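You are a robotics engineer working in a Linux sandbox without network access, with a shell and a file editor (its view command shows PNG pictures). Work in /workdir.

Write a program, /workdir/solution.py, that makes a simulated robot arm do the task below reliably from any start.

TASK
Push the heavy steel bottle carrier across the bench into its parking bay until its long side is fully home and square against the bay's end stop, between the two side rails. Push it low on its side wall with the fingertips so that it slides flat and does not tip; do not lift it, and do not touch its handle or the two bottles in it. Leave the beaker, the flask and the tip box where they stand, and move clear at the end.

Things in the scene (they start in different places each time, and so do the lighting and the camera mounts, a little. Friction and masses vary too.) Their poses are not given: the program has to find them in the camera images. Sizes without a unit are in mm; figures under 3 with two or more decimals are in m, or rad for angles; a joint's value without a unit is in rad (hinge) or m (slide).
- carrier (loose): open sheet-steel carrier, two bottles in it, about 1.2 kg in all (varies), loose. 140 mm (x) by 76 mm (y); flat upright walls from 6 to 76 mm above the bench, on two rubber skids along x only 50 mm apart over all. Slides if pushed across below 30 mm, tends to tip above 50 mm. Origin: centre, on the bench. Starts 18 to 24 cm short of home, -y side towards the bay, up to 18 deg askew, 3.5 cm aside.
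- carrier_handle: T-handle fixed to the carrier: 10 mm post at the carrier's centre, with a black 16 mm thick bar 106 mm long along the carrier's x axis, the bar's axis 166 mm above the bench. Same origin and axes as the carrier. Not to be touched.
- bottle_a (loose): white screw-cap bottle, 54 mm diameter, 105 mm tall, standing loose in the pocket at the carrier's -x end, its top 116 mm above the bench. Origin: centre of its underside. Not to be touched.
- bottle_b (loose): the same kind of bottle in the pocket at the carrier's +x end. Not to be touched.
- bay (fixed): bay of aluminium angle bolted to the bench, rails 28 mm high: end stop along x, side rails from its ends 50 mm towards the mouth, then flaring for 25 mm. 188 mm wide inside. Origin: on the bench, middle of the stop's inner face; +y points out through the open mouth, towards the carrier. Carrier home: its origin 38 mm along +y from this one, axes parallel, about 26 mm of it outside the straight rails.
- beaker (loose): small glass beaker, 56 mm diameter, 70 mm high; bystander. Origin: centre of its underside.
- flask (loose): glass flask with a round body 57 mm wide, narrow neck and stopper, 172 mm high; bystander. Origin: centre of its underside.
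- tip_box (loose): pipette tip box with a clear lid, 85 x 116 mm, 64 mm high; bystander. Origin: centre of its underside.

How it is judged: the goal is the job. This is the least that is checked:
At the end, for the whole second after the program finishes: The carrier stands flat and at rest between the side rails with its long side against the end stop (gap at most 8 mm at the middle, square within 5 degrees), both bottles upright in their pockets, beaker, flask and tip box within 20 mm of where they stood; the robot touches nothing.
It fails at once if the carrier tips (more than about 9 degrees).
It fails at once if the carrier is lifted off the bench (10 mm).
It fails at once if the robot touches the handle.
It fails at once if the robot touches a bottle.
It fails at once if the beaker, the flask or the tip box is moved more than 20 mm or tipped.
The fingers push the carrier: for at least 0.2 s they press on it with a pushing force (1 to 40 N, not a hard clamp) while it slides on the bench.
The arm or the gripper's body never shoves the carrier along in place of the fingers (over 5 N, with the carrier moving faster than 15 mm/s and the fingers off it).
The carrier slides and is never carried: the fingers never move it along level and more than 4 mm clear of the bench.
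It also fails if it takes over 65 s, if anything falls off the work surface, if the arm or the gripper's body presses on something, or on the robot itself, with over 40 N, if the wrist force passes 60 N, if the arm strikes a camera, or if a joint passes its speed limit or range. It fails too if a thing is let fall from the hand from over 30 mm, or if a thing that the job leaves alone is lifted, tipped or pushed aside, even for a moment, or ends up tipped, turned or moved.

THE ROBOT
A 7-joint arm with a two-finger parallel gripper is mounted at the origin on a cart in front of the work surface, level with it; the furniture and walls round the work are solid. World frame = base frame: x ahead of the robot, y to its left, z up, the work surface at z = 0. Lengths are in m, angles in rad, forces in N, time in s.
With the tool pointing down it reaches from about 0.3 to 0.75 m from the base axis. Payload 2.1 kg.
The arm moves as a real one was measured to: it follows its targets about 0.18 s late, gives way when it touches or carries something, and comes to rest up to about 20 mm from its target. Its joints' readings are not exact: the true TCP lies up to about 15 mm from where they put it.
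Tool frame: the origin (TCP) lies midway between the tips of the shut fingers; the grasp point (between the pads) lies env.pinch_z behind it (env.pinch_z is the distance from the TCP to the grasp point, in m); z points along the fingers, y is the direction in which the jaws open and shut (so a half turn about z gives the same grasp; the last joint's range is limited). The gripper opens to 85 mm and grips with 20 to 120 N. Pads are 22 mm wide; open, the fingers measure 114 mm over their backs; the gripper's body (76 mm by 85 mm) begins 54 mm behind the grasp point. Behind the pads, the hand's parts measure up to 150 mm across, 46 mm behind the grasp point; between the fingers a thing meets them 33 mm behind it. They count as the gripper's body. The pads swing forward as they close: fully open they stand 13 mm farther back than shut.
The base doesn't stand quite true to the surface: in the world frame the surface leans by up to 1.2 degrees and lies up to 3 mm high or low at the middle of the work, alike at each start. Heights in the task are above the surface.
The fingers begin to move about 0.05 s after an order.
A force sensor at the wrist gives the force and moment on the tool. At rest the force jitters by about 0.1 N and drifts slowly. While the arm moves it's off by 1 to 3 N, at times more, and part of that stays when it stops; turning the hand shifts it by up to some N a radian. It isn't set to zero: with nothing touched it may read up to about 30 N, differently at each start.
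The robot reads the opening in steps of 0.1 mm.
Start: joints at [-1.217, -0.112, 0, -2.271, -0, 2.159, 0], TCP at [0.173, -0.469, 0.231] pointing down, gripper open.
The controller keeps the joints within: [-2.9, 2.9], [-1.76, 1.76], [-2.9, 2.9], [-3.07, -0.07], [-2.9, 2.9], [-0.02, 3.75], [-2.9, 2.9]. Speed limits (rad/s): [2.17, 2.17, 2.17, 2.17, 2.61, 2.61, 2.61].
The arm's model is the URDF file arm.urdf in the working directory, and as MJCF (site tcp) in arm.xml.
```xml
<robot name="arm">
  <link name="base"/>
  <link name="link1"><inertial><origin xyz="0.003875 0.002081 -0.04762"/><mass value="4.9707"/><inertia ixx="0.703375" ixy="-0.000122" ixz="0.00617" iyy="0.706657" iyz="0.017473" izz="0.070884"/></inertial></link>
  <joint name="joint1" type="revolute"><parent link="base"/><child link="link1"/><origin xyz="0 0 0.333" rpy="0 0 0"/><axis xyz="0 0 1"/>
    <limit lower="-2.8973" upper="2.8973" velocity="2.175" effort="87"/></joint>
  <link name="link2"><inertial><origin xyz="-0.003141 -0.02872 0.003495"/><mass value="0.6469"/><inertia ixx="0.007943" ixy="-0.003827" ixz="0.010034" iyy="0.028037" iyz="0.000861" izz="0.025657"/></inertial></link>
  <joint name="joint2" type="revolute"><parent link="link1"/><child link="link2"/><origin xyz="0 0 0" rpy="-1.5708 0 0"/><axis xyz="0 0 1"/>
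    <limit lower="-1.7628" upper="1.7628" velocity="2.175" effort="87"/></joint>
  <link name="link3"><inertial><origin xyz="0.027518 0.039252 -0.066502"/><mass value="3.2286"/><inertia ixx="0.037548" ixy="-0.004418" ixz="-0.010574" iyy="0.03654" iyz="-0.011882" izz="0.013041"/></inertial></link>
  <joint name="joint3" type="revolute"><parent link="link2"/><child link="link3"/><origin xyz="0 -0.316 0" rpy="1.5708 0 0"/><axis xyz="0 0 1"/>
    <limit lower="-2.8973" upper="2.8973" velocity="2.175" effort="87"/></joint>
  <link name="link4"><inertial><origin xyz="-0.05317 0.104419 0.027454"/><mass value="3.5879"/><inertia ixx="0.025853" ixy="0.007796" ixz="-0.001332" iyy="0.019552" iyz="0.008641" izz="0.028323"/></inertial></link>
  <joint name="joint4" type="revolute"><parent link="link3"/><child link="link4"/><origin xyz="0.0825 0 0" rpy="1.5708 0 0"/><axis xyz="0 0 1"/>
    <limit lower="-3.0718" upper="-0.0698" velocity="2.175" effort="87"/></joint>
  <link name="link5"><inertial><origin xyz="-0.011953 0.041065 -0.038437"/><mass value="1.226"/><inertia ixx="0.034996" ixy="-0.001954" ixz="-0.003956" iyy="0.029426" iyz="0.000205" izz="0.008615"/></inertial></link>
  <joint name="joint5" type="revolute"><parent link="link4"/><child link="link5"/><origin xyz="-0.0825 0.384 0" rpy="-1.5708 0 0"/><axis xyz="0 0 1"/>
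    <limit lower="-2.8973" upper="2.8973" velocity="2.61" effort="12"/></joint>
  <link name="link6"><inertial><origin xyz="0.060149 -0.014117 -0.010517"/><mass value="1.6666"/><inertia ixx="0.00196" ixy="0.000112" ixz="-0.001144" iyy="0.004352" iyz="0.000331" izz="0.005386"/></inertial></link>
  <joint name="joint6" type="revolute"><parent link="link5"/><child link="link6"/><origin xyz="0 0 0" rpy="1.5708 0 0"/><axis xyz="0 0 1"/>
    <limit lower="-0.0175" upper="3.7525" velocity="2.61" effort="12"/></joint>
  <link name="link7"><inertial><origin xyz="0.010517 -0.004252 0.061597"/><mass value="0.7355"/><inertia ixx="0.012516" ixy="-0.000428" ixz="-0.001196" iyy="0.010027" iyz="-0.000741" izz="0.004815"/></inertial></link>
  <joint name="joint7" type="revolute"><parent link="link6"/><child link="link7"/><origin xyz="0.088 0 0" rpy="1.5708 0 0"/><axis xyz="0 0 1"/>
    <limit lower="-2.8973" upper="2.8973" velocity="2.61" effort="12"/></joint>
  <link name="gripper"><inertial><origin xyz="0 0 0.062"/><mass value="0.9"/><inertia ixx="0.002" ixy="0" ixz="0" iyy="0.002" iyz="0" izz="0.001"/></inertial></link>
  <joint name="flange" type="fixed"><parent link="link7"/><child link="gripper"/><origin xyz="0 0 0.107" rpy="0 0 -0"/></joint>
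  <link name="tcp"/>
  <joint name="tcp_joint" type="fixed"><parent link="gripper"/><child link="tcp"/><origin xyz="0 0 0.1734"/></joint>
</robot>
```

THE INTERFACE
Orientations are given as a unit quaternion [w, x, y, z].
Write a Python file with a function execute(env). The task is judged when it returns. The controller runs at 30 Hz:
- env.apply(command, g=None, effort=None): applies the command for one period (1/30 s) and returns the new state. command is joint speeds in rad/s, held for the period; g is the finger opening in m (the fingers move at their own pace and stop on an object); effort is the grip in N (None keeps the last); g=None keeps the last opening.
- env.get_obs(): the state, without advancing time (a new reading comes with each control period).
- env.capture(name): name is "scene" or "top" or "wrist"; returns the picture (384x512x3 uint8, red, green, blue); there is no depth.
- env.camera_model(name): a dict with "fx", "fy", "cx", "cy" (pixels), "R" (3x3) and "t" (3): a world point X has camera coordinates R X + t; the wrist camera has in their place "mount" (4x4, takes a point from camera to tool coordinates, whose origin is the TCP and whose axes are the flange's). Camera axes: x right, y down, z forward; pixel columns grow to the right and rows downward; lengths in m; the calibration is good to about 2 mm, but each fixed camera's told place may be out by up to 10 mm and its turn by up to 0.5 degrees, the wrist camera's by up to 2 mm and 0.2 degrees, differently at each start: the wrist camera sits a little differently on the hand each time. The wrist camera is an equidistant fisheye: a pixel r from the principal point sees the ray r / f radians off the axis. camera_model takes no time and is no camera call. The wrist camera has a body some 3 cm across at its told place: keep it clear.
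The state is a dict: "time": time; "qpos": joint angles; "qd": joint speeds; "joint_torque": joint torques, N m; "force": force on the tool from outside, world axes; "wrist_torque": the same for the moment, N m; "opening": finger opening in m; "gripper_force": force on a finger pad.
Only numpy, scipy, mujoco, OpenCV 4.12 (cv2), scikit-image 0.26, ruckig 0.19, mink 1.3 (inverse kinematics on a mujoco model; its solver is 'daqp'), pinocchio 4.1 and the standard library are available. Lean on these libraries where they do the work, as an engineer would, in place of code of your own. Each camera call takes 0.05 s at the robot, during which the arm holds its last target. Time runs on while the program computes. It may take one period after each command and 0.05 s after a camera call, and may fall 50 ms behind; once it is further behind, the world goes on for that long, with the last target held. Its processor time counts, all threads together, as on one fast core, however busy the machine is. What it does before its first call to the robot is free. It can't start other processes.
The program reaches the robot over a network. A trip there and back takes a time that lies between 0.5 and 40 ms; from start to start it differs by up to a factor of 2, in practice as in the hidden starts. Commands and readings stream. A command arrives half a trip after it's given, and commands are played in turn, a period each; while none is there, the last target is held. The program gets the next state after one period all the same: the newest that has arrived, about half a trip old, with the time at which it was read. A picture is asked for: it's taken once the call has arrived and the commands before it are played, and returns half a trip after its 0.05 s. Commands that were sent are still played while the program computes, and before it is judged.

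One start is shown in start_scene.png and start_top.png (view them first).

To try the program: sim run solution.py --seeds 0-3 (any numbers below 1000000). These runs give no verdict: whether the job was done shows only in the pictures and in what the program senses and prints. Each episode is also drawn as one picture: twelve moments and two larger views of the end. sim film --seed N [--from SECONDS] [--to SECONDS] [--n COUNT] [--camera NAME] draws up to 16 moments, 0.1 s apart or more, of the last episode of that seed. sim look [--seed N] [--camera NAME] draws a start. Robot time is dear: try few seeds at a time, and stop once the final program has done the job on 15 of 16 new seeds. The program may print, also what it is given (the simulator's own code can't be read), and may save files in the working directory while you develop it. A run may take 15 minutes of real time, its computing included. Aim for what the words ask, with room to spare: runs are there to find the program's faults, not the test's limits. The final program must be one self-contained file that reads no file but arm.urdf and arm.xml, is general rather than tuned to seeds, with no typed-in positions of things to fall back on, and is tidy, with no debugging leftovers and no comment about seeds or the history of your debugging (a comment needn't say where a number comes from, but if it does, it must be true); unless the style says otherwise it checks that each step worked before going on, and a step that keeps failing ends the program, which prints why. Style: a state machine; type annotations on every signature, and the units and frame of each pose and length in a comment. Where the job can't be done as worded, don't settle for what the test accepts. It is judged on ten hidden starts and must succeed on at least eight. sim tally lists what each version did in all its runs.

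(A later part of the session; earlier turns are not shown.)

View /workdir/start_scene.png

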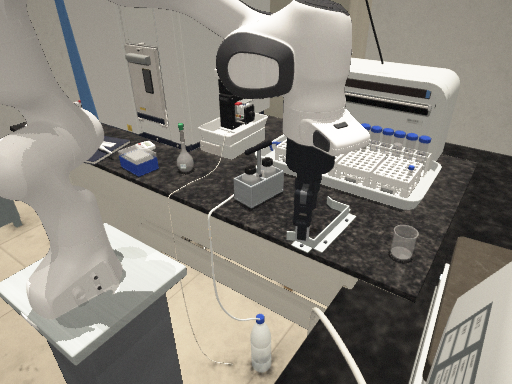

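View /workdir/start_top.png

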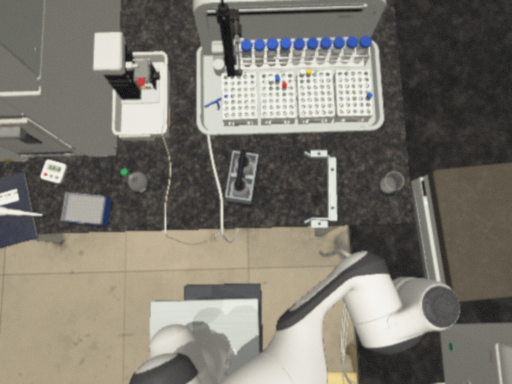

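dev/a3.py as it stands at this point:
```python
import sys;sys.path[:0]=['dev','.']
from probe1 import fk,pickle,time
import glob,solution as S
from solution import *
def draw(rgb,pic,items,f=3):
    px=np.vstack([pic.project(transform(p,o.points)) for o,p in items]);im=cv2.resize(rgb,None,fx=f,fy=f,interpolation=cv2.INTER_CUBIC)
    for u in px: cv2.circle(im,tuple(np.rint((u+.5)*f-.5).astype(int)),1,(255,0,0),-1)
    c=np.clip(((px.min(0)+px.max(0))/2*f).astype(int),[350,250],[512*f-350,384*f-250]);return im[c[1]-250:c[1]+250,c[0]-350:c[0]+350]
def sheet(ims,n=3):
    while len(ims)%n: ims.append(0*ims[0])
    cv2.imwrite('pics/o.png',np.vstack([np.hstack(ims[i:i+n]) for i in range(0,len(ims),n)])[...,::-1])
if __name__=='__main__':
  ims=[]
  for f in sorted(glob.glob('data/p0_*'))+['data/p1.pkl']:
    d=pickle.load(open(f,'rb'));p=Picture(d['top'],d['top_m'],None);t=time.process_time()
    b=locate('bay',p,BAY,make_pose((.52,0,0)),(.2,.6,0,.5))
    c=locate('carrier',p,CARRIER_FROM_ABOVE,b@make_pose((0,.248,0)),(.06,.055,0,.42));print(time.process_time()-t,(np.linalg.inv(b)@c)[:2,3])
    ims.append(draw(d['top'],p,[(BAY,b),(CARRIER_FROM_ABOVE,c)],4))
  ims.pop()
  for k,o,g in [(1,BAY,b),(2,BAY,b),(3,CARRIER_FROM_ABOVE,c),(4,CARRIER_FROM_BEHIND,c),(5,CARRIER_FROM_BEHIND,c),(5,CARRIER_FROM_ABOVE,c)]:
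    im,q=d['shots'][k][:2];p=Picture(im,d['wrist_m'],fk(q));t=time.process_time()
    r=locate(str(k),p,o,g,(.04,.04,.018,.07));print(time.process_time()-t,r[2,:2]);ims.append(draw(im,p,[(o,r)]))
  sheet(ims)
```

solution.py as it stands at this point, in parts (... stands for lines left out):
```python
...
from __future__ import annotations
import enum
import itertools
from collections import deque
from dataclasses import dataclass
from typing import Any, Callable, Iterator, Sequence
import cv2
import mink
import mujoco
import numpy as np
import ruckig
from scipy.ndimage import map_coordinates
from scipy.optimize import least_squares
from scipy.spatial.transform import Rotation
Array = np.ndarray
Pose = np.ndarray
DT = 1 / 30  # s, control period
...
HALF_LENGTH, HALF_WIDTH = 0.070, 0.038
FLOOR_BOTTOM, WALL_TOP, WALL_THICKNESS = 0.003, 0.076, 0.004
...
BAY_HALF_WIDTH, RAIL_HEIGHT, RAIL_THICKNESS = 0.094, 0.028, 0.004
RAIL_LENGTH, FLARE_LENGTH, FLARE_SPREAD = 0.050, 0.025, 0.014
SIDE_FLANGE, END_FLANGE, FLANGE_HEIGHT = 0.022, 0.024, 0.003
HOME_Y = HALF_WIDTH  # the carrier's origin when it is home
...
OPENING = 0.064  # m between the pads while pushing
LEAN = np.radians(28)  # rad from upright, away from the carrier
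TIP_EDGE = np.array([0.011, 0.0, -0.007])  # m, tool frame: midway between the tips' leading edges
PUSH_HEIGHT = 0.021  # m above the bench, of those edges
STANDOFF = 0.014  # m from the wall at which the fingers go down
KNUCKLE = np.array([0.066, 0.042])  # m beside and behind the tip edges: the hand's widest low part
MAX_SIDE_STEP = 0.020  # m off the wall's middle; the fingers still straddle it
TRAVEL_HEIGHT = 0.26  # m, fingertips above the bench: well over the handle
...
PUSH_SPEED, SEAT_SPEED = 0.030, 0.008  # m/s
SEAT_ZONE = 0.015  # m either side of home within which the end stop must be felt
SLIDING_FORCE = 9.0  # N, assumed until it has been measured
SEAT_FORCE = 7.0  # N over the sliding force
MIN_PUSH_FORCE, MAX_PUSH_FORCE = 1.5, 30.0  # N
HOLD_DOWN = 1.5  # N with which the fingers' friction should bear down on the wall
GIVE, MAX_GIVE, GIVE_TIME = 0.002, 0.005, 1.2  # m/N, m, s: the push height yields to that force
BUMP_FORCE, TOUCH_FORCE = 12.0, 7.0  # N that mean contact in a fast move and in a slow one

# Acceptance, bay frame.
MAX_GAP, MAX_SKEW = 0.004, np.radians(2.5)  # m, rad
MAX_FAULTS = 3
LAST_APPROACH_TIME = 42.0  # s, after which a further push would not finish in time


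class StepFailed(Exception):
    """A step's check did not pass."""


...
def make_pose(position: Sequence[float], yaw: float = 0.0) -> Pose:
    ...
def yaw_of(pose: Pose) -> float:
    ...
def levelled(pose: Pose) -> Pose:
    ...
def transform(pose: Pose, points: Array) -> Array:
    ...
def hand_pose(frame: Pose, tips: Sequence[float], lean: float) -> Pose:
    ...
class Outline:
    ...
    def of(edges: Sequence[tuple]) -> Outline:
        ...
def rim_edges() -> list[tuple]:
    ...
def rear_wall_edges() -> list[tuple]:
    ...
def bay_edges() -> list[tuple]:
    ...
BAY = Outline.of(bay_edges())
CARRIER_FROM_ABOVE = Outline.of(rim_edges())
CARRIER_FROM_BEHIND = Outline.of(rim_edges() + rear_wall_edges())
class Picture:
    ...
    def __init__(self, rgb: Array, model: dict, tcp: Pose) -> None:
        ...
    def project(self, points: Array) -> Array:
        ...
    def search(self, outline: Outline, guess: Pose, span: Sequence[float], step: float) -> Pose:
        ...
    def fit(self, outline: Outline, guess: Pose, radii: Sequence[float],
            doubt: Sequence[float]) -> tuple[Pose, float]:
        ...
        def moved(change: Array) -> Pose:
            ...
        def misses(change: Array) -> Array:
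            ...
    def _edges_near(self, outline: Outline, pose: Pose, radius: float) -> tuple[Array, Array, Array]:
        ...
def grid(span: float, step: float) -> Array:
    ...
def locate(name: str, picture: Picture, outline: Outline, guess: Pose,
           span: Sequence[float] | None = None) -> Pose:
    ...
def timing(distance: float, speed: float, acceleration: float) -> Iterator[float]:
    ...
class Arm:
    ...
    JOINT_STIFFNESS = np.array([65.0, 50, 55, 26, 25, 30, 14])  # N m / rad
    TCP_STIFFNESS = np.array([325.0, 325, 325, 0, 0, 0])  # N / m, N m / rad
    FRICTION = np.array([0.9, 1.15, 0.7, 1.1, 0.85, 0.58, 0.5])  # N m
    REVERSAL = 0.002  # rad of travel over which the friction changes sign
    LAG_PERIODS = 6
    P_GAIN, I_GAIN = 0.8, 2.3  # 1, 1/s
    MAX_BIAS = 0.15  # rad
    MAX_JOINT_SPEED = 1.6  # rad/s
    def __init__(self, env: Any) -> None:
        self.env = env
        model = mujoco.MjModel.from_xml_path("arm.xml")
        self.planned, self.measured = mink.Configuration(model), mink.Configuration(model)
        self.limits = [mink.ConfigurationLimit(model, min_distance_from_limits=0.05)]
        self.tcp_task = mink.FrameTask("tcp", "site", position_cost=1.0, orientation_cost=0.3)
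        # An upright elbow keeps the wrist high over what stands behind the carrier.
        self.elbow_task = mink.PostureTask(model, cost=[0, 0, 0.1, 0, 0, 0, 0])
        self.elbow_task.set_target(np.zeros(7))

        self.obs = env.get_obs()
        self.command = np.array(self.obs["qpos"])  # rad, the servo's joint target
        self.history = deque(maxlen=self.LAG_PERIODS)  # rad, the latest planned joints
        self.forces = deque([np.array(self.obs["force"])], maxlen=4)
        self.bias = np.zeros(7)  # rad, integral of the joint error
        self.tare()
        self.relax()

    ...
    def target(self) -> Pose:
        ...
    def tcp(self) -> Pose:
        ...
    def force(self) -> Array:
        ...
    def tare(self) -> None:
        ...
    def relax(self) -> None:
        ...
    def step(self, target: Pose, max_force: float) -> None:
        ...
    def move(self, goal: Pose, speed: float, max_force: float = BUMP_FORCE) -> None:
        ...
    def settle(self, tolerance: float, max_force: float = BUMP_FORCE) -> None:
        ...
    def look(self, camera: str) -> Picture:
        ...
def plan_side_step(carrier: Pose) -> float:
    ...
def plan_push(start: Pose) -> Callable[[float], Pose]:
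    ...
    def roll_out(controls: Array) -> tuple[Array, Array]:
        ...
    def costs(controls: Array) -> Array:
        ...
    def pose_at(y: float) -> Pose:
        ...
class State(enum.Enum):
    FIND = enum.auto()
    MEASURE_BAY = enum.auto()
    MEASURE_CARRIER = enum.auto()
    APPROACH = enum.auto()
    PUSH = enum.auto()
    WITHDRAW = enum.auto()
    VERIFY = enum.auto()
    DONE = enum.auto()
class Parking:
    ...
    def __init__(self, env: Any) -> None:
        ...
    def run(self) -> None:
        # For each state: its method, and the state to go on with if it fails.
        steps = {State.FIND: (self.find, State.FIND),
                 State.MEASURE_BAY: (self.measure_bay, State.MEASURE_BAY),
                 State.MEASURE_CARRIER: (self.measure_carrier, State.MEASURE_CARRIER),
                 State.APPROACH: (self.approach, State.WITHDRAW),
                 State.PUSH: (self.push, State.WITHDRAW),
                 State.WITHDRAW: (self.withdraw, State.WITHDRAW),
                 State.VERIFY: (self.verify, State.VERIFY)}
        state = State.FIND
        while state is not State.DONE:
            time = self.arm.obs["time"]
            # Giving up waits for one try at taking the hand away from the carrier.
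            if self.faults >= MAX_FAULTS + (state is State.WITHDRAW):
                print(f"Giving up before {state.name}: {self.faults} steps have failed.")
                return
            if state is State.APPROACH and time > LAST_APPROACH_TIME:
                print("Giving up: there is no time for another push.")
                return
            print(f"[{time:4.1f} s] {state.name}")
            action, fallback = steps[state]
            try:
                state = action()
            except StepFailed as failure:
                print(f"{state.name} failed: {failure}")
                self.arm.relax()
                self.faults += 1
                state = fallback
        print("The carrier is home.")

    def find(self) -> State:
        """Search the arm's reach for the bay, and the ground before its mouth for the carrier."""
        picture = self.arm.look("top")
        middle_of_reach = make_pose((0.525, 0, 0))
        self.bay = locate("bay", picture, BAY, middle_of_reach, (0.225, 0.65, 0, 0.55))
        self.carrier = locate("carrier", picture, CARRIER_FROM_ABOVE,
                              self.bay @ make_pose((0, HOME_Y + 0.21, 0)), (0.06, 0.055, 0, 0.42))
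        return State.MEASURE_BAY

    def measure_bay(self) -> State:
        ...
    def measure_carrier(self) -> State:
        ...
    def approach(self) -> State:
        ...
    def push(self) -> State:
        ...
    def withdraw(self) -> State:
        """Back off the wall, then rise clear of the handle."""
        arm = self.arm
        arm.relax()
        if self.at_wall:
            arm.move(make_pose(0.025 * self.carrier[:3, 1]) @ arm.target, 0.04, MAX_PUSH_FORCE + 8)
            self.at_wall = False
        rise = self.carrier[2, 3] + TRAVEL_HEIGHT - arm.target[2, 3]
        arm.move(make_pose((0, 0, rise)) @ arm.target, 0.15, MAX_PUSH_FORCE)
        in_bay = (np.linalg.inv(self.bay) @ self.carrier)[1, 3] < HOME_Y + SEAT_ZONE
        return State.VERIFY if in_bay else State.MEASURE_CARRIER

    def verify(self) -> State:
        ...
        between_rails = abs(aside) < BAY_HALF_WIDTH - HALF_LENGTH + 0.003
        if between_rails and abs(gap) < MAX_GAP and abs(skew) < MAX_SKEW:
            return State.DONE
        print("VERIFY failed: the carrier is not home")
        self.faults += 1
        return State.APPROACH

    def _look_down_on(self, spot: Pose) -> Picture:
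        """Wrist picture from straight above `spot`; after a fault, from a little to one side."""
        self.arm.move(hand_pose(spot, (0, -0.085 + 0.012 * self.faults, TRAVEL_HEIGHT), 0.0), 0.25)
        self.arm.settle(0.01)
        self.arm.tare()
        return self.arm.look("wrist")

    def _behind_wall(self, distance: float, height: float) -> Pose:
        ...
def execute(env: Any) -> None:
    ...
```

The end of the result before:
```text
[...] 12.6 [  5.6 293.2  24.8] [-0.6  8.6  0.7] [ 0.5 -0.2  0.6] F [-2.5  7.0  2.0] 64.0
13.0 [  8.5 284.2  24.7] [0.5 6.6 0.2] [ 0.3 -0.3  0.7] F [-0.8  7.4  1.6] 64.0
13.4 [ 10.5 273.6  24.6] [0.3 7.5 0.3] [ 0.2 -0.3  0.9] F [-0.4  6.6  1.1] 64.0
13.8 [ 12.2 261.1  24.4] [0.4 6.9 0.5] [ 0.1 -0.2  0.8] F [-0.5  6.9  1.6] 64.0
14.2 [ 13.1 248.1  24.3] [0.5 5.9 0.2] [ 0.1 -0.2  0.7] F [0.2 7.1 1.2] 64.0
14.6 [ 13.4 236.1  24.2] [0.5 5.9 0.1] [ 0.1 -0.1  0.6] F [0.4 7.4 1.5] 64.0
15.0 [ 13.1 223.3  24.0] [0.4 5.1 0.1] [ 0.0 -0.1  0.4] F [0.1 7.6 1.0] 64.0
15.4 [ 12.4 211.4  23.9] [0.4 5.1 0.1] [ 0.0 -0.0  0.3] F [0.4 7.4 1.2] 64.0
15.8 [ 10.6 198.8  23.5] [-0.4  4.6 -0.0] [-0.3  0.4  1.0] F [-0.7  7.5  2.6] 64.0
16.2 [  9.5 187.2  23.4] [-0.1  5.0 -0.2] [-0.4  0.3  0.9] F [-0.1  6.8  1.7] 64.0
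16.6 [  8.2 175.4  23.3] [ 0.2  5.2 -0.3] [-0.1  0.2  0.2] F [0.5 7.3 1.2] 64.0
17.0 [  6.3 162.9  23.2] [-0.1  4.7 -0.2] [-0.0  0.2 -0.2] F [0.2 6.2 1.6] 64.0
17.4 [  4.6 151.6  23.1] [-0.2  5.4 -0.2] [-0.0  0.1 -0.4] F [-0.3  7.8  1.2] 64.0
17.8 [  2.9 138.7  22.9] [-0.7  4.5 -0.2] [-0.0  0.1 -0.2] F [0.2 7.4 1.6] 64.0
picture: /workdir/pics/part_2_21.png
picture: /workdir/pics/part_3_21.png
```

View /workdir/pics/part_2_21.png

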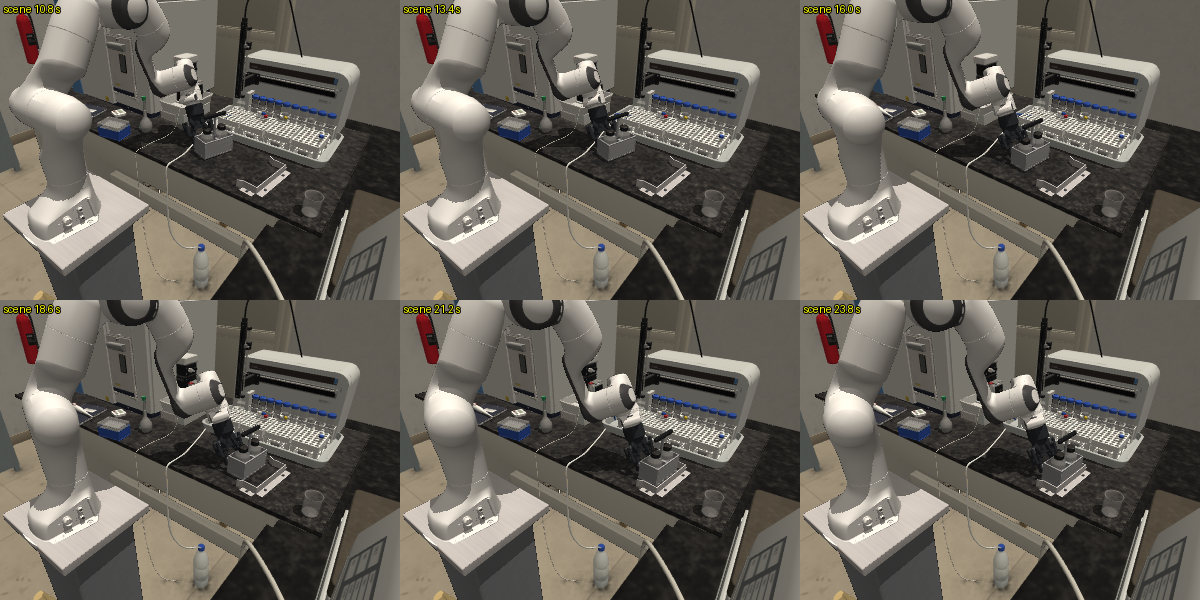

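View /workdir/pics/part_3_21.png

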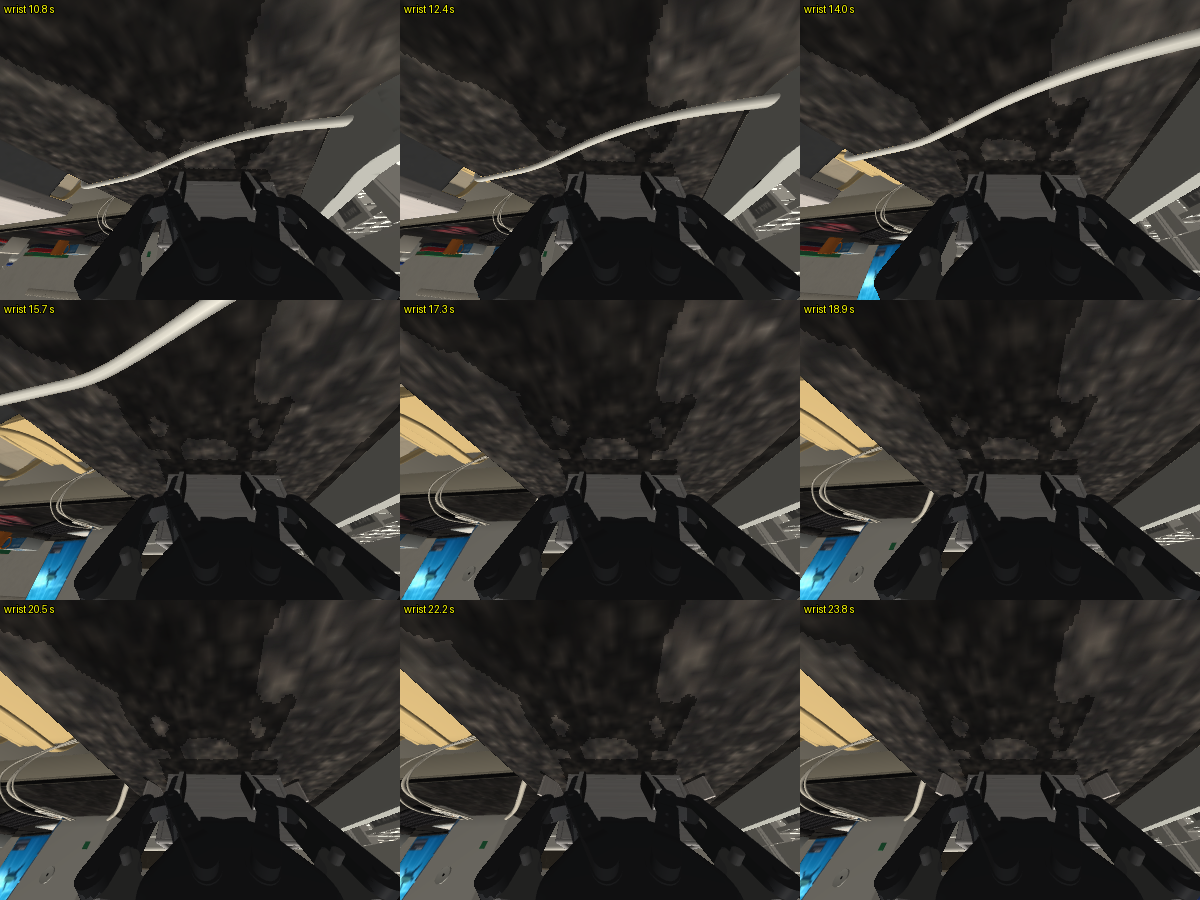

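```bash
cd /workdir; python - <<'E'
s=open('solution.py').read()
def rep(a,b):
    global s
    assert s.count(a)==1,a
    s=s.replace(a,b)
rep("LAST_APPROACH_TIME = 42.0  # s, after which a further push would not finish in time","TIME_LIMIT, PUSH_OVERHEAD = 65.0, 21.0  # s in all; s that a try takes besides the sliding")
rep("time > LAST_APPROACH_TIME:","time + PUSH_OVERHEAD + self._to_go() / PUSH_SPEED > TIME_LIMIT:")
rep('''        in_bay = (np.linalg.inv(self.bay) @ self.carrier)[1, 3] < HOME_Y + SEAT_ZONE
        return State.VERIFY if in_bay else State.MEASURE_CARRIER
''','''        return State.VERIFY if self._to_go() < 2 * SEAT_ZONE else State.MEASURE_CARRIER
''')
rep('''    def _look_down_on(''','''    def _to_go(self) -> float:
        """How far short of home the carrier is believed to be, m along the bay's y."""
        return float((np.linalg.inv(self.bay) @ self.carrier)[1, 3] - HOME_Y)

    def _look_down_on(''')
rep('''            if state is State.APPROACH and time + PUSH_OVERHEAD + self._to_go() / PUSH_SPEED > TIME_LIMIT:''','''            if (state is State.APPROACH
                    and time + PUSH_OVERHEAD + self._to_go() / PUSH_SPEED > TIME_LIMIT):''')
open('solution.py','w').write(s)
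E
cat > dev/lever.py <<'E'
from a3 import *
np.set_printoptions(precision=3,suppress=True,linewidth=170)
for f in sorted(glob.glob('data/r_*')):
    d=pickle.load(open(f,'rb'));L=d['log'];t=np.array([l[0]['time'] for l in L]);B=np.linalg.inv(levelled(d['bay']))
    T=np.array([fk(l[0]['qpos']) for l in L]);F=np.array([l[0]['force'] for l in L]);M=np.array([l[0]['wrist_torque'] for l in L]);tip=np.array([transform(B@x,TIP_EDGE) for x in T])
    i0=np.argmax(tip[:,2]<.032)-12;s=slice(i0-15,i0)
    F=np.einsum('nji,nj->ni',T[:,:3,:3],F-F[s].mean(0));M=np.einsum('nji,nj->ni',T[:,:3,:3],M-M[s].mean(0))
    out=f[-8:]
    m=(tip[:,2]<.015)&(np.linalg.norm(F,axis=1)>2.5)
    if m.any(): out+=' touch lever %.3f'%((M[m,1].mean()-.011*F[m,2].mean())/F[m,0].mean())
    m=(tip[:,2]<.032)&(F[:,0]<-3.5)
    if m.any(): out+=' push lever pct '+str(np.percentile((M[m,1]+.011*F[m,2])/F[m,0],[5,50,95]))
    print(out)
E
python dev/lever.py
cat > dev/inject.py <<'E'

_push=Parking.push;_n=[0]
def _p(s):
    _n[0]+=1
    if _n[0]==1:
        st=s.arm.step
        def step(T,f):
            st(T,f)
            if s._to_go()<0.02: raise StepFailed('injected')
        s.arm.step=step
        try: return _push(s)
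        finally: s.arm.step=st
    return _push(s)
Parking.push=_p
E
cat solution.py dev/tail.py dev/inject.py > dev/inj.py; sim run dev/inj.py --seeds 14
```

```text
9413.pkl push lever pct [0.244 0.261 0.272]
4152.pkl touch lever 0.481 push lever pct [0.227 0.244 0.259]
8607.pkl touch lever 0.278 push lever pct [0.266 0.287 0.311]
1221.pkl push lever pct [0.247 0.262 0.277]
4091.pkl push lever pct [0.224 0.238 0.261]
8647.pkl
3033.pkl push lever pct [0.244 0.264 0.288]
4269.pkl push lever pct [0.267 0.285 0.307]
4442.pkl push lever pct [0.252 0.267 0.285]
seed 14: ran (42.42 s, 1.32 s of it while the program computed)
  peaks (forces smoothed over 0.04 s; joint_speed as a share of its limit): {'wrist_N': 17.16, 'joint_speed': 0.62}
  printed:
    [ 0.0 s] FIND
    bay: at [ 0.5006 -0.4259 -0.    ] m, yaw 6.7 deg, 99% of its outline seen
    carrier: at [ 0.4835 -0.1754 -0.    ] m, yaw 14.2 deg, 90% of its outline seen
    [ 0.1 s] MEASURE_BAY
    bay: at [ 0.5054 -0.4512  0.0022] m, yaw 4.7 deg, 97% of its outline seen
    [ 2.7 s] MEASURE_CARRIER
    carrier: at [ 0.4932 -0.196   0.0047] m, yaw 12.2 deg, 93% of its outline seen
    [ 4.7 s] APPROACH
    carrier: at [ 0.4943 -0.188   0.0065] m, yaw 12.6 deg, 81% of its outline seen
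    carrier: at [ 0.4948 -0.1887  0.0064] m, yaw 12.7 deg, 85% of its outline seen
    [10.7 s] PUSH
    PUSH failed: injected
    [20.5 s] WITHDRAW
    [24.0 s] VERIFY
    bay: at [ 0.5052 -0.4509  0.0013] m, yaw 4.8 deg, 91% of its outline seen
    carrier: at [ 0.4986 -0.4007  0.0011] m, yaw 3.8 deg, 93% of its outline seen
    gap 12.6 mm, skew -1.0 deg, -2.5 mm off centre
    VERIFY failed: the carrier is not home
    [25.7 s] APPROACH
    carrier: at [ 0.5019 -0.396   0.0047] m, yaw 4.0 deg, 78% of its outline seen
    carrier: at [ 0.5021 -0.3961  0.0048] m, yaw 4.2 deg, 82% of its outline seen
    [31.8 s] PUSH
    end stop felt: 15.7 N, after sliding at 8.7 N
    [35.6 s] WITHDRAW
    [39.2 s] VERIFY
    bay: at [ 0.5051 -0.4508  0.0019] m, yaw 4.8 deg, 76% of its outline seen
    carrier: at [ 0.5004 -0.4125  0.0014] m, yaw 4.7 deg, 78% of its outline seen
    gap 0.6 mm, skew -0.0 deg, -1.6 mm off centre
    The carrier is home.
    /workdir/data/r_1799224257384.pkl
seed 14 drawn, picture: /workdir/pics/film_49_14.png
1 run
```

```bash
cd /workdir; sed -i 's/^        self.history = deque(maxlen=self.LAG_PERIODS)  # rad, the latest planned joints/&\n        self.direction = np.zeros(7)  # -1 to 1, the way each joint was last asked to turn/' solution.py
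sed -i 's/the ground before its mouth/the bench before its mouth/; s/after a fault, from a little to one side/each fault shifts the view a little/' solution.py
sed -i 's|^        self.bay: Pose . None = None|&  # world frame, as the wrist camera sees it from above|; s|^        self.carrier: Pose . None = None|&  # world frame; during a push, where it is meant to be|' solution.py
sed -n '25,75p;255,600p' solution.py; sim run solution.py --seeds 1000-1007 | tee data/f1.txt | grep -Ev '^\s+(\[|bay:|printed)' | cut -c1-150
```

```text
from scipy.ndimage import map_coordinates
from scipy.optimize import least_squares
from scipy.spatial.transform import Rotation

Array = np.ndarray
Pose = np.ndarray

DT = 1 / 30  # s, control period

# Carrier, m in the carrier frame.
HALF_LENGTH, HALF_WIDTH = 0.070, 0.038
FLOOR_BOTTOM, WALL_TOP, WALL_THICKNESS = 0.003, 0.076, 0.004

# Bay, m in the bay frame.
BAY_HALF_WIDTH, RAIL_HEIGHT, RAIL_THICKNESS = 0.094, 0.028, 0.004
RAIL_LENGTH, FLARE_LENGTH, FLARE_SPREAD = 0.050, 0.025, 0.014
SIDE_FLANGE, END_FLANGE, FLANGE_HEIGHT = 0.022, 0.024, 0.003
HOME_Y = HALF_WIDTH  # the carrier's origin when it is home

# Hand.
OPENING = 0.064  # m between the pads while pushing
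LEAN = np.radians(28)  # rad from upright, away from the carrier
TIP_EDGE = np.array([0.011, 0.0, -0.007])  # m, tool frame: midway between the tips' leading edges
PUSH_HEIGHT = 0.021  # m above the bench, of those edges
STANDOFF = 0.014  # m from the wall at which the fingers go down
KNUCKLE = np.array([0.066, 0.042])  # m beside and behind the tip edges: the hand's widest low part
MAX_SIDE_STEP = 0.020  # m off the wall's middle; the fingers still straddle it
TRAVEL_HEIGHT = 0.26  # m, fingertips above the bench: well over the handle

# Push.
PUSH_SPEED, SEAT_SPEED = 0.030, 0.008  # m/s
SEAT_ZONE = 0.015  # m either side of home within which the end stop must be felt
SLIDING_FORCE = 9.0  # N, assumed until it has been measured
SEAT_FORCE = 7.0  # N over the sliding force
MIN_PUSH_FORCE, MAX_PUSH_FORCE = 1.5, 30.0  # N
HOLD_DOWN = 1.5  # N with which the fingers' friction should bear down on the wall
GIVE, MAX_GIVE, GIVE_TIME = 0.002, 0.005, 1.2  # m/N, m, s: the push height yields to that force
BUMP_FORCE, TOUCH_FORCE = 12.0, 7.0  # N that mean contact in a fast move and in a slow one

# Acceptance, bay frame.
MAX_GAP, MAX_SKEW = 0.004, np.radians(2.5)  # m, rad
MAX_FAULTS = 3
TIME_LIMIT, PUSH_OVERHEAD = 65.0, 21.0  # s in all; s that a try takes besides the sliding


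class StepFailed(Exception):
    """A step's check did not pass."""


# ---------------------------------------------------------------- geometry

        profile = map_coordinates(self.grey, [rays[..., 1], rays[..., 0]], order=1, cval=np.nan)
        drop = np.nan_to_num(profile[:, :-4] - profile[:, 4:])
        peak = drop.argmax(axis=1)
        seen = (drop.max(axis=1) > 4) & (peak > 0) & (peak < drop.shape[1] - 1)
        return pixels + offsets[peak + 2, None] * normal, normal, seen


def grid(span: float, step: float) -> Array:
    """Evenly spaced values from -span to span, at most `step` apart, zero among them."""
    return np.linspace(-span, span, 2 * int(np.ceil(span / step)) + 1)


def locate(name: str, picture: Picture, outline: Outline, guess: Pose,
           span: Sequence[float] | None = None) -> Pose:
    """Pose of a thing within `span` (x, y, z in m, yaw in rad) of `guess`, or, without a
    span, within a few pixels of it."""
    if picture.fisheye:
        step, radii, doubt = 0.0015, (8, 5, 3, 2, 2), (0.01, 0.01, 0.01, 0.008, 0.008, 0.1)
    else:  # too far away to tell height or tilt
        step, radii, doubt = 0.002, (2, 1.5), (0.01, 0.01, 1e-5, 1e-5, 1e-5, 0.1)
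    guess = levelled(guess)
    if span is not None:
        guess, radii = picture.search(outline, guess, span, step), radii[-4:]
    pose, support = picture.fit(outline, guess, radii, doubt)
    print(f"{name}: at {np.round(pose[:3, 3], 4)} m, yaw {np.degrees(yaw_of(pose)):.1f} deg, "
          f"{support:.0%} of its outline seen")
    if support < 0.45:
        raise StepFailed(f"the {name} was not recognised")
    return pose


# ------------------------------------------------------------------ motion

def timing(distance: float, speed: float, acceleration: float) -> Iterator[float]:
    """Share of `distance` covered at each period of a jerk-limited move from rest to rest."""
    move = ruckig.InputParameter(1)
    move.target_position = [max(distance, 1e-6)]
    move.max_velocity, move.max_acceleration = [speed], [acceleration]
    move.max_jerk = [5 * acceleration]
    path = ruckig.Trajectory(1)
    ruckig.Ruckig(1).calculate(move, path)
    for time in np.arange(DT, path.duration + DT, DT):
        yield path.at_time(min(time, path.duration))[0][0] / move.target_position[0]


class Arm:
    """Makes the TCP follow poses despite the arm's lag, joint friction and give."""

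    # The servo acts as a spring at each joint and one at the TCP; fitted to logged torques.
    JOINT_STIFFNESS = np.array([65.0, 50, 55, 26, 25, 30, 14])  # N m / rad
    TCP_STIFFNESS = np.array([325.0, 325, 325, 0, 0, 0])  # N / m, N m / rad
    FRICTION = np.array([0.9, 1.15, 0.7, 1.1, 0.85, 0.58, 0.5])  # N m
    REVERSAL = 0.002  # rad of travel over which the friction changes sign
    LAG_PERIODS = 6
    P_GAIN, I_GAIN = 0.8, 2.3  # 1, 1/s
    MAX_BIAS = 0.15  # rad
    MAX_JOINT_SPEED = 1.6  # rad/s

    def __init__(self, env: Any) -> None:
        self.env = env
        model = mujoco.MjModel.from_xml_path("arm.xml")
        self.planned, self.measured = mink.Configuration(model), mink.Configuration(model)
        self.limits = [mink.ConfigurationLimit(model, min_distance_from_limits=0.05)]
        self.tcp_task = mink.FrameTask("tcp", "site", position_cost=1.0, orientation_cost=0.3)
        # An upright elbow keeps the wrist high over what stands behind the carrier.
        self.elbow_task = mink.PostureTask(model, cost=[0, 0, 0.1, 0, 0, 0, 0])
        self.elbow_task.set_target(np.zeros(7))

        self.obs = env.get_obs()
        self.command = np.array(self.obs["qpos"])  # rad, the servo's joint target
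        self.history = deque(maxlen=self.LAG_PERIODS)  # rad, the latest planned joints
        self.direction = np.zeros(7)  # -1 to 1, the way each joint was last asked to turn
        self.forces = deque([np.array(self.obs["force"])], maxlen=4)
        self.bias = np.zeros(7)  # rad, integral of the joint error
        self.tare()
        self.relax()

    @property
    def target(self) -> Pose:
        """Where the TCP was last asked to be."""
        return self.planned.get_transform_frame_to_world("tcp", "site").as_matrix()

    @property
    def tcp(self) -> Pose:
        """Where the joint readings put the TCP."""
        self.measured.update(np.array(self.obs["qpos"]))
        return self.measured.get_transform_frame_to_world("tcp", "site").as_matrix()

    @property
    def force(self) -> Array:
        """Smoothed force on the tool since the last tare, N along the world axes."""
        return np.mean(self.forces, axis=0) - self.force_zero

    def tare(self) -> None:
        """Take the present state as that of a hand that touches nothing."""
        self.force_zero = np.mean(self.forces, axis=0)
        self.free_bias = self.bias

    def relax(self) -> None:
        """Stop pressing: carry on from where the arm is, not from where it was asked to be."""
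        self.planned.update(np.array(self.obs["qpos"]))
        self.history.extend([self.planned.q] * self.LAG_PERIODS)
        self.bias, self.direction = self.free_bias, np.zeros(7)

    def step(self, target: Pose, max_force: float) -> None:
        """Steer the TCP towards `target` for one period; fail on more than `max_force` (N)."""
        self.tcp_task.set_target(mink.SE3.from_matrix(target))
        for _ in range(2):
            speeds = mink.solve_ik(self.planned, [self.tcp_task, self.elbow_task], DT, "daqp",
                                   damping=1e-5, limits=self.limits)
            self.planned.integrate_inplace(speeds, DT)
        joints = self.planned.q
        error = self.history[0] - self.obs["qpos"]
        self.bias = np.clip(self.bias + self.I_GAIN * DT * error, -self.MAX_BIAS, self.MAX_BIAS)
        self.direction = np.clip(self.direction + (joints - self.history[-1]) / self.REVERSAL, -1, 1)
        self.history.append(joints)
        jacobian = self.planned.get_frame_jacobian("tcp", "site")
        stiffness = np.diag(self.JOINT_STIFFNESS) + jacobian.T * self.TCP_STIFFNESS @ jacobian
        friction = np.linalg.solve(stiffness, self.FRICTION * self.direction)
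        wanted = joints + self.bias + self.P_GAIN * error + friction
        speeds = np.clip((wanted - self.command) / DT, -self.MAX_JOINT_SPEED, self.MAX_JOINT_SPEED)
        self.command = self.command + speeds * DT
        self.obs = self.env.apply(speeds, g=OPENING)
        self.forces.append(np.array(self.obs["force"]))
        if np.linalg.norm(self.force) > max_force:
            raise StepFailed(f"something blocks the hand ({np.round(self.force, 1)} N)")

    def move(self, goal: Pose, speed: float, max_force: float = BUMP_FORCE) -> None:
        """Move the TCP in a straight line to `goal`, at `speed` (m/s) at most."""
        start = self.target
        shift = goal[:3, 3] - start[:3, 3]
        turn = Rotation.from_matrix(goal[:3, :3] @ start[:3, :3].T).as_rotvec()
        distance = max(np.linalg.norm(shift), 0.3 * np.linalg.norm(turn))
        for share in timing(distance, speed, 2.5 * speed):
            pose = make_pose(start[:3, 3] + share * shift)
            pose[:3, :3] = Rotation.from_rotvec(share * turn).as_matrix() @ start[:3, :3]
            self.step(pose, max_force)

    def settle(self, tolerance: float, max_force: float = BUMP_FORCE) -> None:
        """Wait until the TCP rests within `tolerance` (m) of its target."""
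        target = self.target
        recent = deque(maxlen=5)
        for period in range(75):
            self.step(target, max_force)
            recent.append(self.tcp[:3, 3])
            if (period >= 10 and np.linalg.norm(recent[-1] - recent[0]) < 0.0006
                    and np.linalg.norm(recent[-1] - target[:3, 3]) < tolerance):
                return
        raise StepFailed("the arm did not settle at its target")

    def look(self, camera: str) -> Picture:
        """Take a picture; the arm should be at rest."""
        rgb = self.env.capture(camera)
        self.obs = self.env.get_obs()
        return Picture(rgb, self.env.camera_model(camera), self.tcp)


def plan_side_step(carrier: Pose) -> float:
    """Where to push along the wall (m, carrier x).  Equipment stands close beyond the carrier,
    so the far knuckle must reach no farther ahead of the robot than the carrier itself does."""
    cos, sin = np.cos(yaw_of(carrier)), np.sin(yaw_of(carrier))
    carrier_reach = HALF_LENGTH * cos + HALF_WIDTH * abs(sin)
    knuckle_reach = KNUCKLE[0] * cos - (HALF_WIDTH + STANDOFF + KNUCKLE[1]) * sin
    return float(np.clip((carrier_reach - knuckle_reach) / cos, -MAX_SIDE_STEP, 0))


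def plan_push(start: Pose) -> Callable[[float], Pose]:
    """The carrier's path from `start` to home, as a function from y (m) to pose, all in the
    bay frame.  It is centred and square by the time it reaches the rails, with as little
    turning and sideways sliding as will do, so that both fingers stay on the wall."""
    count = 40
    ys = np.linspace(max(start[1, 3], HOME_Y + 0.002), HOME_Y, count + 1)
    pitch = ys[0] - ys[1]
    in_bay = np.clip((HOME_Y + RAIL_LENGTH + FLARE_LENGTH - ys) / FLARE_LENGTH, 0, 1)

    def roll_out(controls: Array) -> tuple[Array, Array]:
        curvature, slip = controls.reshape(2, count)
        yaws = yaw_of(start) + np.r_[0, np.cumsum(curvature)] * pitch
        return start[0, 3] + np.r_[0, np.cumsum(np.tan(yaws[1:] + slip))] * pitch, yaws

    def costs(controls: Array) -> Array:
        xs, yaws = roll_out(controls)
        return np.r_[controls / np.repeat([5.0, 0.2], count), in_bay * xs / 0.008, in_bay * yaws / 0.025]

    xs, yaws = roll_out(least_squares(costs, np.zeros(2 * count), x_scale="jac", max_nfev=8).x)
    zs = np.linspace(start[2, 3], 0, count + 1)

    def pose_at(y: float) -> Pose:
        x, z, yaw = (np.interp(-y, -ys, values) for values in (xs, zs, yaws))
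        return make_pose((x, y, z), yaw)

    return pose_at


# ----------------------------------------------------------- state machine

class State(enum.Enum):
    FIND = enum.auto()
    MEASURE_BAY = enum.auto()
    MEASURE_CARRIER = enum.auto()
    APPROACH = enum.auto()
    PUSH = enum.auto()
    WITHDRAW = enum.auto()
    VERIFY = enum.auto()
    DONE = enum.auto()


class Parking:
    """The task.  Each state's method returns the next state or raises StepFailed."""

    def __init__(self, env: Any) -> None:
        self.arm = Arm(env)
        self.bay: Pose | None = None  # world frame, as the wrist camera sees it from above
        self.carrier: Pose | None = None  # world frame; during a push, where it is meant to be
        self.lean_shift = np.zeros(3)  # m, world: how things seem to move when the hand leans
        self.side_step = 0.0  # m, carrier x: the middle of the two fingers
        self.at_wall = False  # whether the fingers may be touching the carrier
        self.sliding_force = SLIDING_FORCE  # N
        self.faults = 0

    def run(self) -> None:
        # For each state: its method, and the state to go on with if it fails.
        steps = {State.FIND: (self.find, State.FIND),
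                 State.MEASURE_BAY: (self.measure_bay, State.MEASURE_BAY),
                 State.MEASURE_CARRIER: (self.measure_carrier, State.MEASURE_CARRIER),
                 State.APPROACH: (self.approach, State.WITHDRAW),
                 State.PUSH: (self.push, State.WITHDRAW),
                 State.WITHDRAW: (self.withdraw, State.WITHDRAW),
                 State.VERIFY: (self.verify, State.VERIFY)}
        state = State.FIND
        while state is not State.DONE:
            time = self.arm.obs["time"]
            # Giving up waits for one try at taking the hand away from the carrier.
            if self.faults >= MAX_FAULTS + (state is State.WITHDRAW):
                print(f"Giving up before {state.name}: {self.faults} steps have failed.")
                return
            if (state is State.APPROACH
                    and time + PUSH_OVERHEAD + self._to_go() / PUSH_SPEED > TIME_LIMIT):
                print("Giving up: there is no time for another push.")
                return
            print(f"[{time:4.1f} s] {state.name}")
            action, fallback = steps[state]
            try:
                state = action()
            except StepFailed as failure:
                print(f"{state.name} failed: {failure}")
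                self.arm.relax()
                self.faults += 1
                state = fallback
        print("The carrier is home.")

    def find(self) -> State:
        """Search the arm's reach for the bay, and the bench before its mouth for the carrier."""
        picture = self.arm.look("top")
        middle_of_reach = make_pose((0.525, 0, 0))
        self.bay = locate("bay", picture, BAY, middle_of_reach, (0.225, 0.65, 0, 0.55))
        self.carrier = locate("carrier", picture, CARRIER_FROM_ABOVE,
                              self.bay @ make_pose((0, HOME_Y + 0.21, 0)), (0.06, 0.055, 0, 0.42))
        return State.MEASURE_BAY

    def measure_bay(self) -> State:
        """Measure the bay with the wrist camera; the same correction serves for the carrier."""
        picture = self._look_down_on(self.bay @ make_pose((0, HOME_Y, 0)))
        bay = levelled(locate("bay", picture, BAY, self.bay, (0.045, 0.045, 0.018, 0.07)))
        self.carrier = bay @ np.linalg.inv(self.bay) @ self.carrier
        self.bay = bay
        return State.MEASURE_CARRIER

    def measure_carrier(self) -> State:
        picture = self._look_down_on(self.carrier)
        self.carrier = levelled(locate("carrier", picture, CARRIER_FROM_ABOVE, self.carrier,
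                                       (0.035, 0.035, 0.012, 0.2)))
        return State.APPROACH

    def approach(self) -> State:
        """Lean the hand, measure the carrier again from close behind, and lower the fingers."""
        arm = self.arm
        self.side_step = plan_side_step(self.carrier)
        arm.move(self._behind_wall(0.025, 0.20), 0.2)
        arm.settle(0.01)
        picture = arm.look("wrist")
        rim = locate("carrier", picture, CARRIER_FROM_ABOVE, self.carrier, (0.015, 0.015, 0.009, 0.035))
        carrier = levelled(locate("carrier", picture, CARRIER_FROM_BEHIND, rim))
        shift = carrier[:3, 3] - self.carrier[:3, 3]
        if np.linalg.norm(shift) > 0.02:
            raise StepFailed("the two views of the carrier disagree")
        self.carrier, self.lean_shift = carrier, shift

        arm.tare()
        arm.move(self._behind_wall(STANDOFF, PUSH_HEIGHT), 0.06, TOUCH_FORCE)
        arm.settle(0.004, TOUCH_FORCE)
        return State.PUSH

    def push(self) -> State:
        """Slide the carrier along the planned path until the end stop pushes back."""
        arm = self.arm
        arm.tare()
        self.at_wall = True
        bay = make_pose(self.lean_shift) @ self.bay
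        to_bay = np.linalg.inv(bay)
        start = to_bay @ self.carrier
        path = plan_push(start)
        y, standoff = start[1, 3], STANDOFF  # m: the carrier's aim in the bay frame, the tips' lead-in
        speed, give = 0.0, 0.0  # m/s, m upwards
        resistances = deque(maxlen=30)  # N, while the carrier slides freely
        while y > HOME_Y - 2 * SEAT_ZONE:
            limit = np.clip(0.7 * (y + standoff - HOME_Y - 0.005), SEAT_SPEED, PUSH_SPEED)
            if y > start[1, 3] - 0.015:  # meet the wall and take up the load gently
                limit = min(limit, PUSH_SPEED / 2)
            speed = min(limit, speed + 0.04 * DT)
            if standoff > 0:
                standoff -= speed * DT
            else:
                y -= speed * DT
            self.carrier = bay @ path(y)
            arm.step(self._behind_wall(standoff, PUSH_HEIGHT + give), MAX_PUSH_FORCE)

            force = arm.force
            resistance = force @ self.carrier[:3, 1]
            to_go = transform(to_bay @ arm.tcp, TIP_EDGE)[1] - HALF_WIDTH - HOME_Y
            if standoff <= 0:
                give += (GIVE * (force[2] - HOLD_DOWN) - give) * DT / GIVE_TIME
                give = np.clip(give, -MAX_GIVE, MAX_GIVE)
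            if to_go < SEAT_ZONE and resistance > self.sliding_force + SEAT_FORCE:
                print(f"end stop felt: {resistance:.1f} N, after sliding at {self.sliding_force:.1f} N")
                return State.WITHDRAW
            if SEAT_ZONE < to_go < start[1, 3] - HOME_Y - 0.015:
                resistances.append(resistance)
                if len(resistances) == resistances.maxlen:
                    if max(resistances) < MIN_PUSH_FORCE:
                        raise StepFailed("the fingers have lost the carrier")
                    self.sliding_force = float(np.median(resistances))
        raise StepFailed("no end stop was felt")

    def withdraw(self) -> State:
        """Back off the wall, then rise clear of the handle."""
        arm = self.arm
        arm.relax()
        if self.at_wall:
            arm.move(make_pose(0.025 * self.carrier[:3, 1]) @ arm.target, 0.04, MAX_PUSH_FORCE + 8)
            self.at_wall = False
        rise = self.carrier[2, 3] + TRAVEL_HEIGHT - arm.target[2, 3]
        arm.move(make_pose((0, 0, rise)) @ arm.target, 0.15, MAX_PUSH_FORCE)
        return State.VERIFY if self._to_go() < 2 * SEAT_ZONE else State.MEASURE_CARRIER

    def verify(self) -> State:
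seed 1000: ran (28.82 s, 1.0 s of it while the program computed)
  peaks (forces smoothed over 0.04 s; joint_speed as a share of its limit): {'wrist_N': 17.69, 'joint_speed': 0.49}
    carrier: at [ 0.5163 -0.1831  0.    ] m, yaw 3.3 deg, 85% of its outline seen
    carrier: at [ 0.5174 -0.1954  0.0046] m, yaw 2.1 deg, 93% of its outline seen
    carrier: at [ 0.519  -0.188   0.0057] m, yaw 2.8 deg, 83% of its outline seen
    carrier: at [ 0.5192 -0.1885  0.0057] m, yaw 2.8 deg, 86% of its outline seen
    end stop felt: 15.3 N, after sliding at 8.2 N
    carrier: at [ 0.4935 -0.3889  0.0019] m, yaw -7.0 deg, 75% of its outline seen
    gap 0.9 mm, skew -0.4 deg, -1.2 mm off centre
    The carrier is home.
seed 1001: ran (29.11 s, 0.98 s of it while the program computed)
  peaks (forces smoothed over 0.04 s; joint_speed as a share of its limit): {'wrist_N': 15.54, 'joint_speed': 0.67}
    carrier: at [ 0.4366 -0.2526 -0.    ] m, yaw -8.1 deg, 90% of its outline seen
    carrier: at [ 0.4449 -0.2541  0.0026] m, yaw -9.0 deg, 93% of its outline seen
    carrier: at [ 0.4468 -0.2473  0.0053] m, yaw -8.9 deg, 83% of its outline seen
    carrier: at [ 0.447  -0.2477  0.0051] m, yaw -8.7 deg, 83% of its outline seen
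    end stop felt: 14.7 N, after sliding at 7.4 N
    carrier: at [ 0.4874 -0.4454 -0.0006] m, yaw 4.6 deg, 89% of its outline seen
    gap 1.3 mm, skew -0.0 deg, -5.5 mm off centre
    The carrier is home.
seed 1002: ran (29.47 s, 1.01 s of it while the program computed)
  peaks (forces smoothed over 0.04 s; joint_speed as a share of its limit): {'wrist_N': 17.87, 'joint_speed': 0.57}
    carrier: at [ 0.4833 -0.1941  0.    ] m, yaw -14.5 deg, 83% of its outline seen
    carrier: at [ 0.4847 -0.196   0.006 ] m, yaw -16.6 deg, 95% of its outline seen
    carrier: at [ 0.4864 -0.1878  0.0079] m, yaw -16.4 deg, 80% of its outline seen
    carrier: at [ 0.4862 -0.1897  0.0075] m, yaw -16.1 deg, 81% of its outline seen
    end stop felt: 15.1 N, after sliding at 8.0 N
    carrier: at [ 0.4828 -0.4124  0.0013] m, yaw -3.7 deg, 81% of its outline seen
    gap 1.3 mm, skew -0.2 deg, -2.3 mm off centre
    The carrier is home.
seed 1003: ran (29.62 s, 1.0 s of it while the program computed)
  peaks (forces smoothed over 0.04 s; joint_speed as a share of its limit): {'wrist_N': 17.17, 'joint_speed': 0.6}
    carrier: at [ 0.4785 -0.178  -0.    ] m, yaw 6.1 deg, 86% of its outline seen
    carrier: at [ 0.4826 -0.1945  0.0039] m, yaw 4.8 deg, 94% of its outline seen
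    carrier: at [ 0.4843 -0.1872  0.0058] m, yaw 5.1 deg, 83% of its outline seen
    carrier: at [ 0.4844 -0.1879  0.0058] m, yaw 5.1 deg, 83% of its outline seen
    end stop felt: 15.1 N, after sliding at 7.8 N
    carrier: at [ 0.4695 -0.422  -0.    ] m, yaw 1.4 deg, 80% of its outline seen
    gap 0.7 mm, skew -0.0 deg, -1.7 mm off centre
    The carrier is home.
seed 1004: ran (29.85 s, 0.96 s of it while the program computed)
  peaks (forces smoothed over 0.04 s; joint_speed as a share of its limit): {'wrist_N': 17.5, 'joint_speed': 0.56}
    carrier: at [ 0.4748 -0.2009 -0.    ] m, yaw -0.4 deg, 70% of its outline seen
    carrier: at [ 0.4866 -0.2005  0.0074] m, yaw -1.4 deg, 93% of its outline seen
    carrier: at [ 0.4881 -0.1933  0.0078] m, yaw -1.1 deg, 69% of its outline seen
    carrier: at [ 0.4885 -0.1935  0.0078] m, yaw -1.0 deg, 75% of its outline seen
    end stop felt: 14.9 N, after sliding at 7.9 N
    carrier: at [ 0.4628 -0.433   0.0038] m, yaw -4.3 deg, 74% of its outline seen
    gap 1.7 mm, skew -0.6 deg, -2.9 mm off centre
    The carrier is home.
seed 1005: ran (30.56 s, 1.0 s of it while the program computed)
  peaks (forces smoothed over 0.04 s; joint_speed as a share of its limit): {'wrist_N': 18.79, 'joint_speed': 0.51}
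    carrier: at [ 0.4678 -0.1199 -0.    ] m, yaw 2.9 deg, 86% of its outline seen
    carrier: at [ 0.4861 -0.1146  0.0059] m, yaw 0.7 deg, 87% of its outline seen
    carrier: at [ 0.487  -0.108   0.0059] m, yaw 1.3 deg, 80% of its outline seen
    carrier: at [ 0.4869 -0.1078  0.0061] m, yaw 1.3 deg, 85% of its outline seen
    end stop felt: 16.4 N, after sliding at 8.9 N
    carrier: at [ 0.4682 -0.3569  0.0027] m, yaw -0.8 deg, 75% of its outline seen
    gap 1.6 mm, skew -1.4 deg, 0.1 mm off centre
    The carrier is home.
seed 1006: ran (29.02 s, 0.96 s of it while the program computed)
  peaks (forces smoothed over 0.04 s; joint_speed as a share of its limit): {'wrist_N': 16.24, 'joint_speed': 0.49}
    carrier: at [ 0.518  -0.1782  0.    ] m, yaw -9.0 deg, 69% of its outline seen
    carrier: at [ 0.525  -0.1879  0.0027] m, yaw -11.1 deg, 92% of its outline seen
    carrier: at [ 0.5258 -0.1828  0.0033] m, yaw -10.5 deg, 88% of its outline seen
    carrier: at [ 0.5259 -0.183   0.0033] m, yaw -10.5 deg, 91% of its outline seen
    end stop felt: 14.2 N, after sliding at 7.1 N
    carrier: at [ 4.827e-01 -3.884e-01 -1.000e-04] m, yaw -6.8 deg, 78% of its outline seen
    gap 0.9 mm, skew -0.5 deg, -1.7 mm off centre
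    The carrier is home.
seed 1007: ran (30.16 s, 0.97 s of it while the program computed)
  peaks (forces smoothed over 0.04 s; joint_speed as a share of its limit): {'wrist_N': 16.09, 'joint_speed': 0.51}
    carrier: at [ 0.4929 -0.1303 -0.    ] m, yaw -15.4 deg, 95% of its outline seen
    carrier: at [ 0.5039 -0.1333  0.0047] m, yaw -17.2 deg, 90% of its outline seen
    carrier: at [ 0.5041 -0.1278  0.005 ] m, yaw -17.0 deg, 83% of its outline seen
    carrier: at [ 0.5044 -0.1282  0.005 ] m, yaw -16.7 deg, 87% of its outline seen
    end stop felt: 13.7 N, after sliding at 6.4 N
    carrier: at [ 0.4692 -0.3687  0.0009] m, yaw -7.4 deg, 80% of its outline seen
    gap 1.1 mm, skew -0.5 deg, -2.5 mm off centre
    The carrier is home.
seed 1000 drawn, picture: /workdir/pics/film_57_1000.png
seed 1001 drawn, picture: /workdir/pics/film_57_1001.png
seed 1002 drawn, picture: /workdir/pics/film_57_1002.png
seed 1003 drawn, picture: /workdir/pics/film_57_1003.png
seed 1004 drawn, picture: /workdir/pics/film_57_1004.png
seed 1005 drawn, picture: /workdir/pics/film_57_1005.png
seed 1006 drawn, picture: /workdir/pics/film_57_1006.png
seed 1007 drawn, picture: /workdir/pics/film_57_1007.png
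8 run
```

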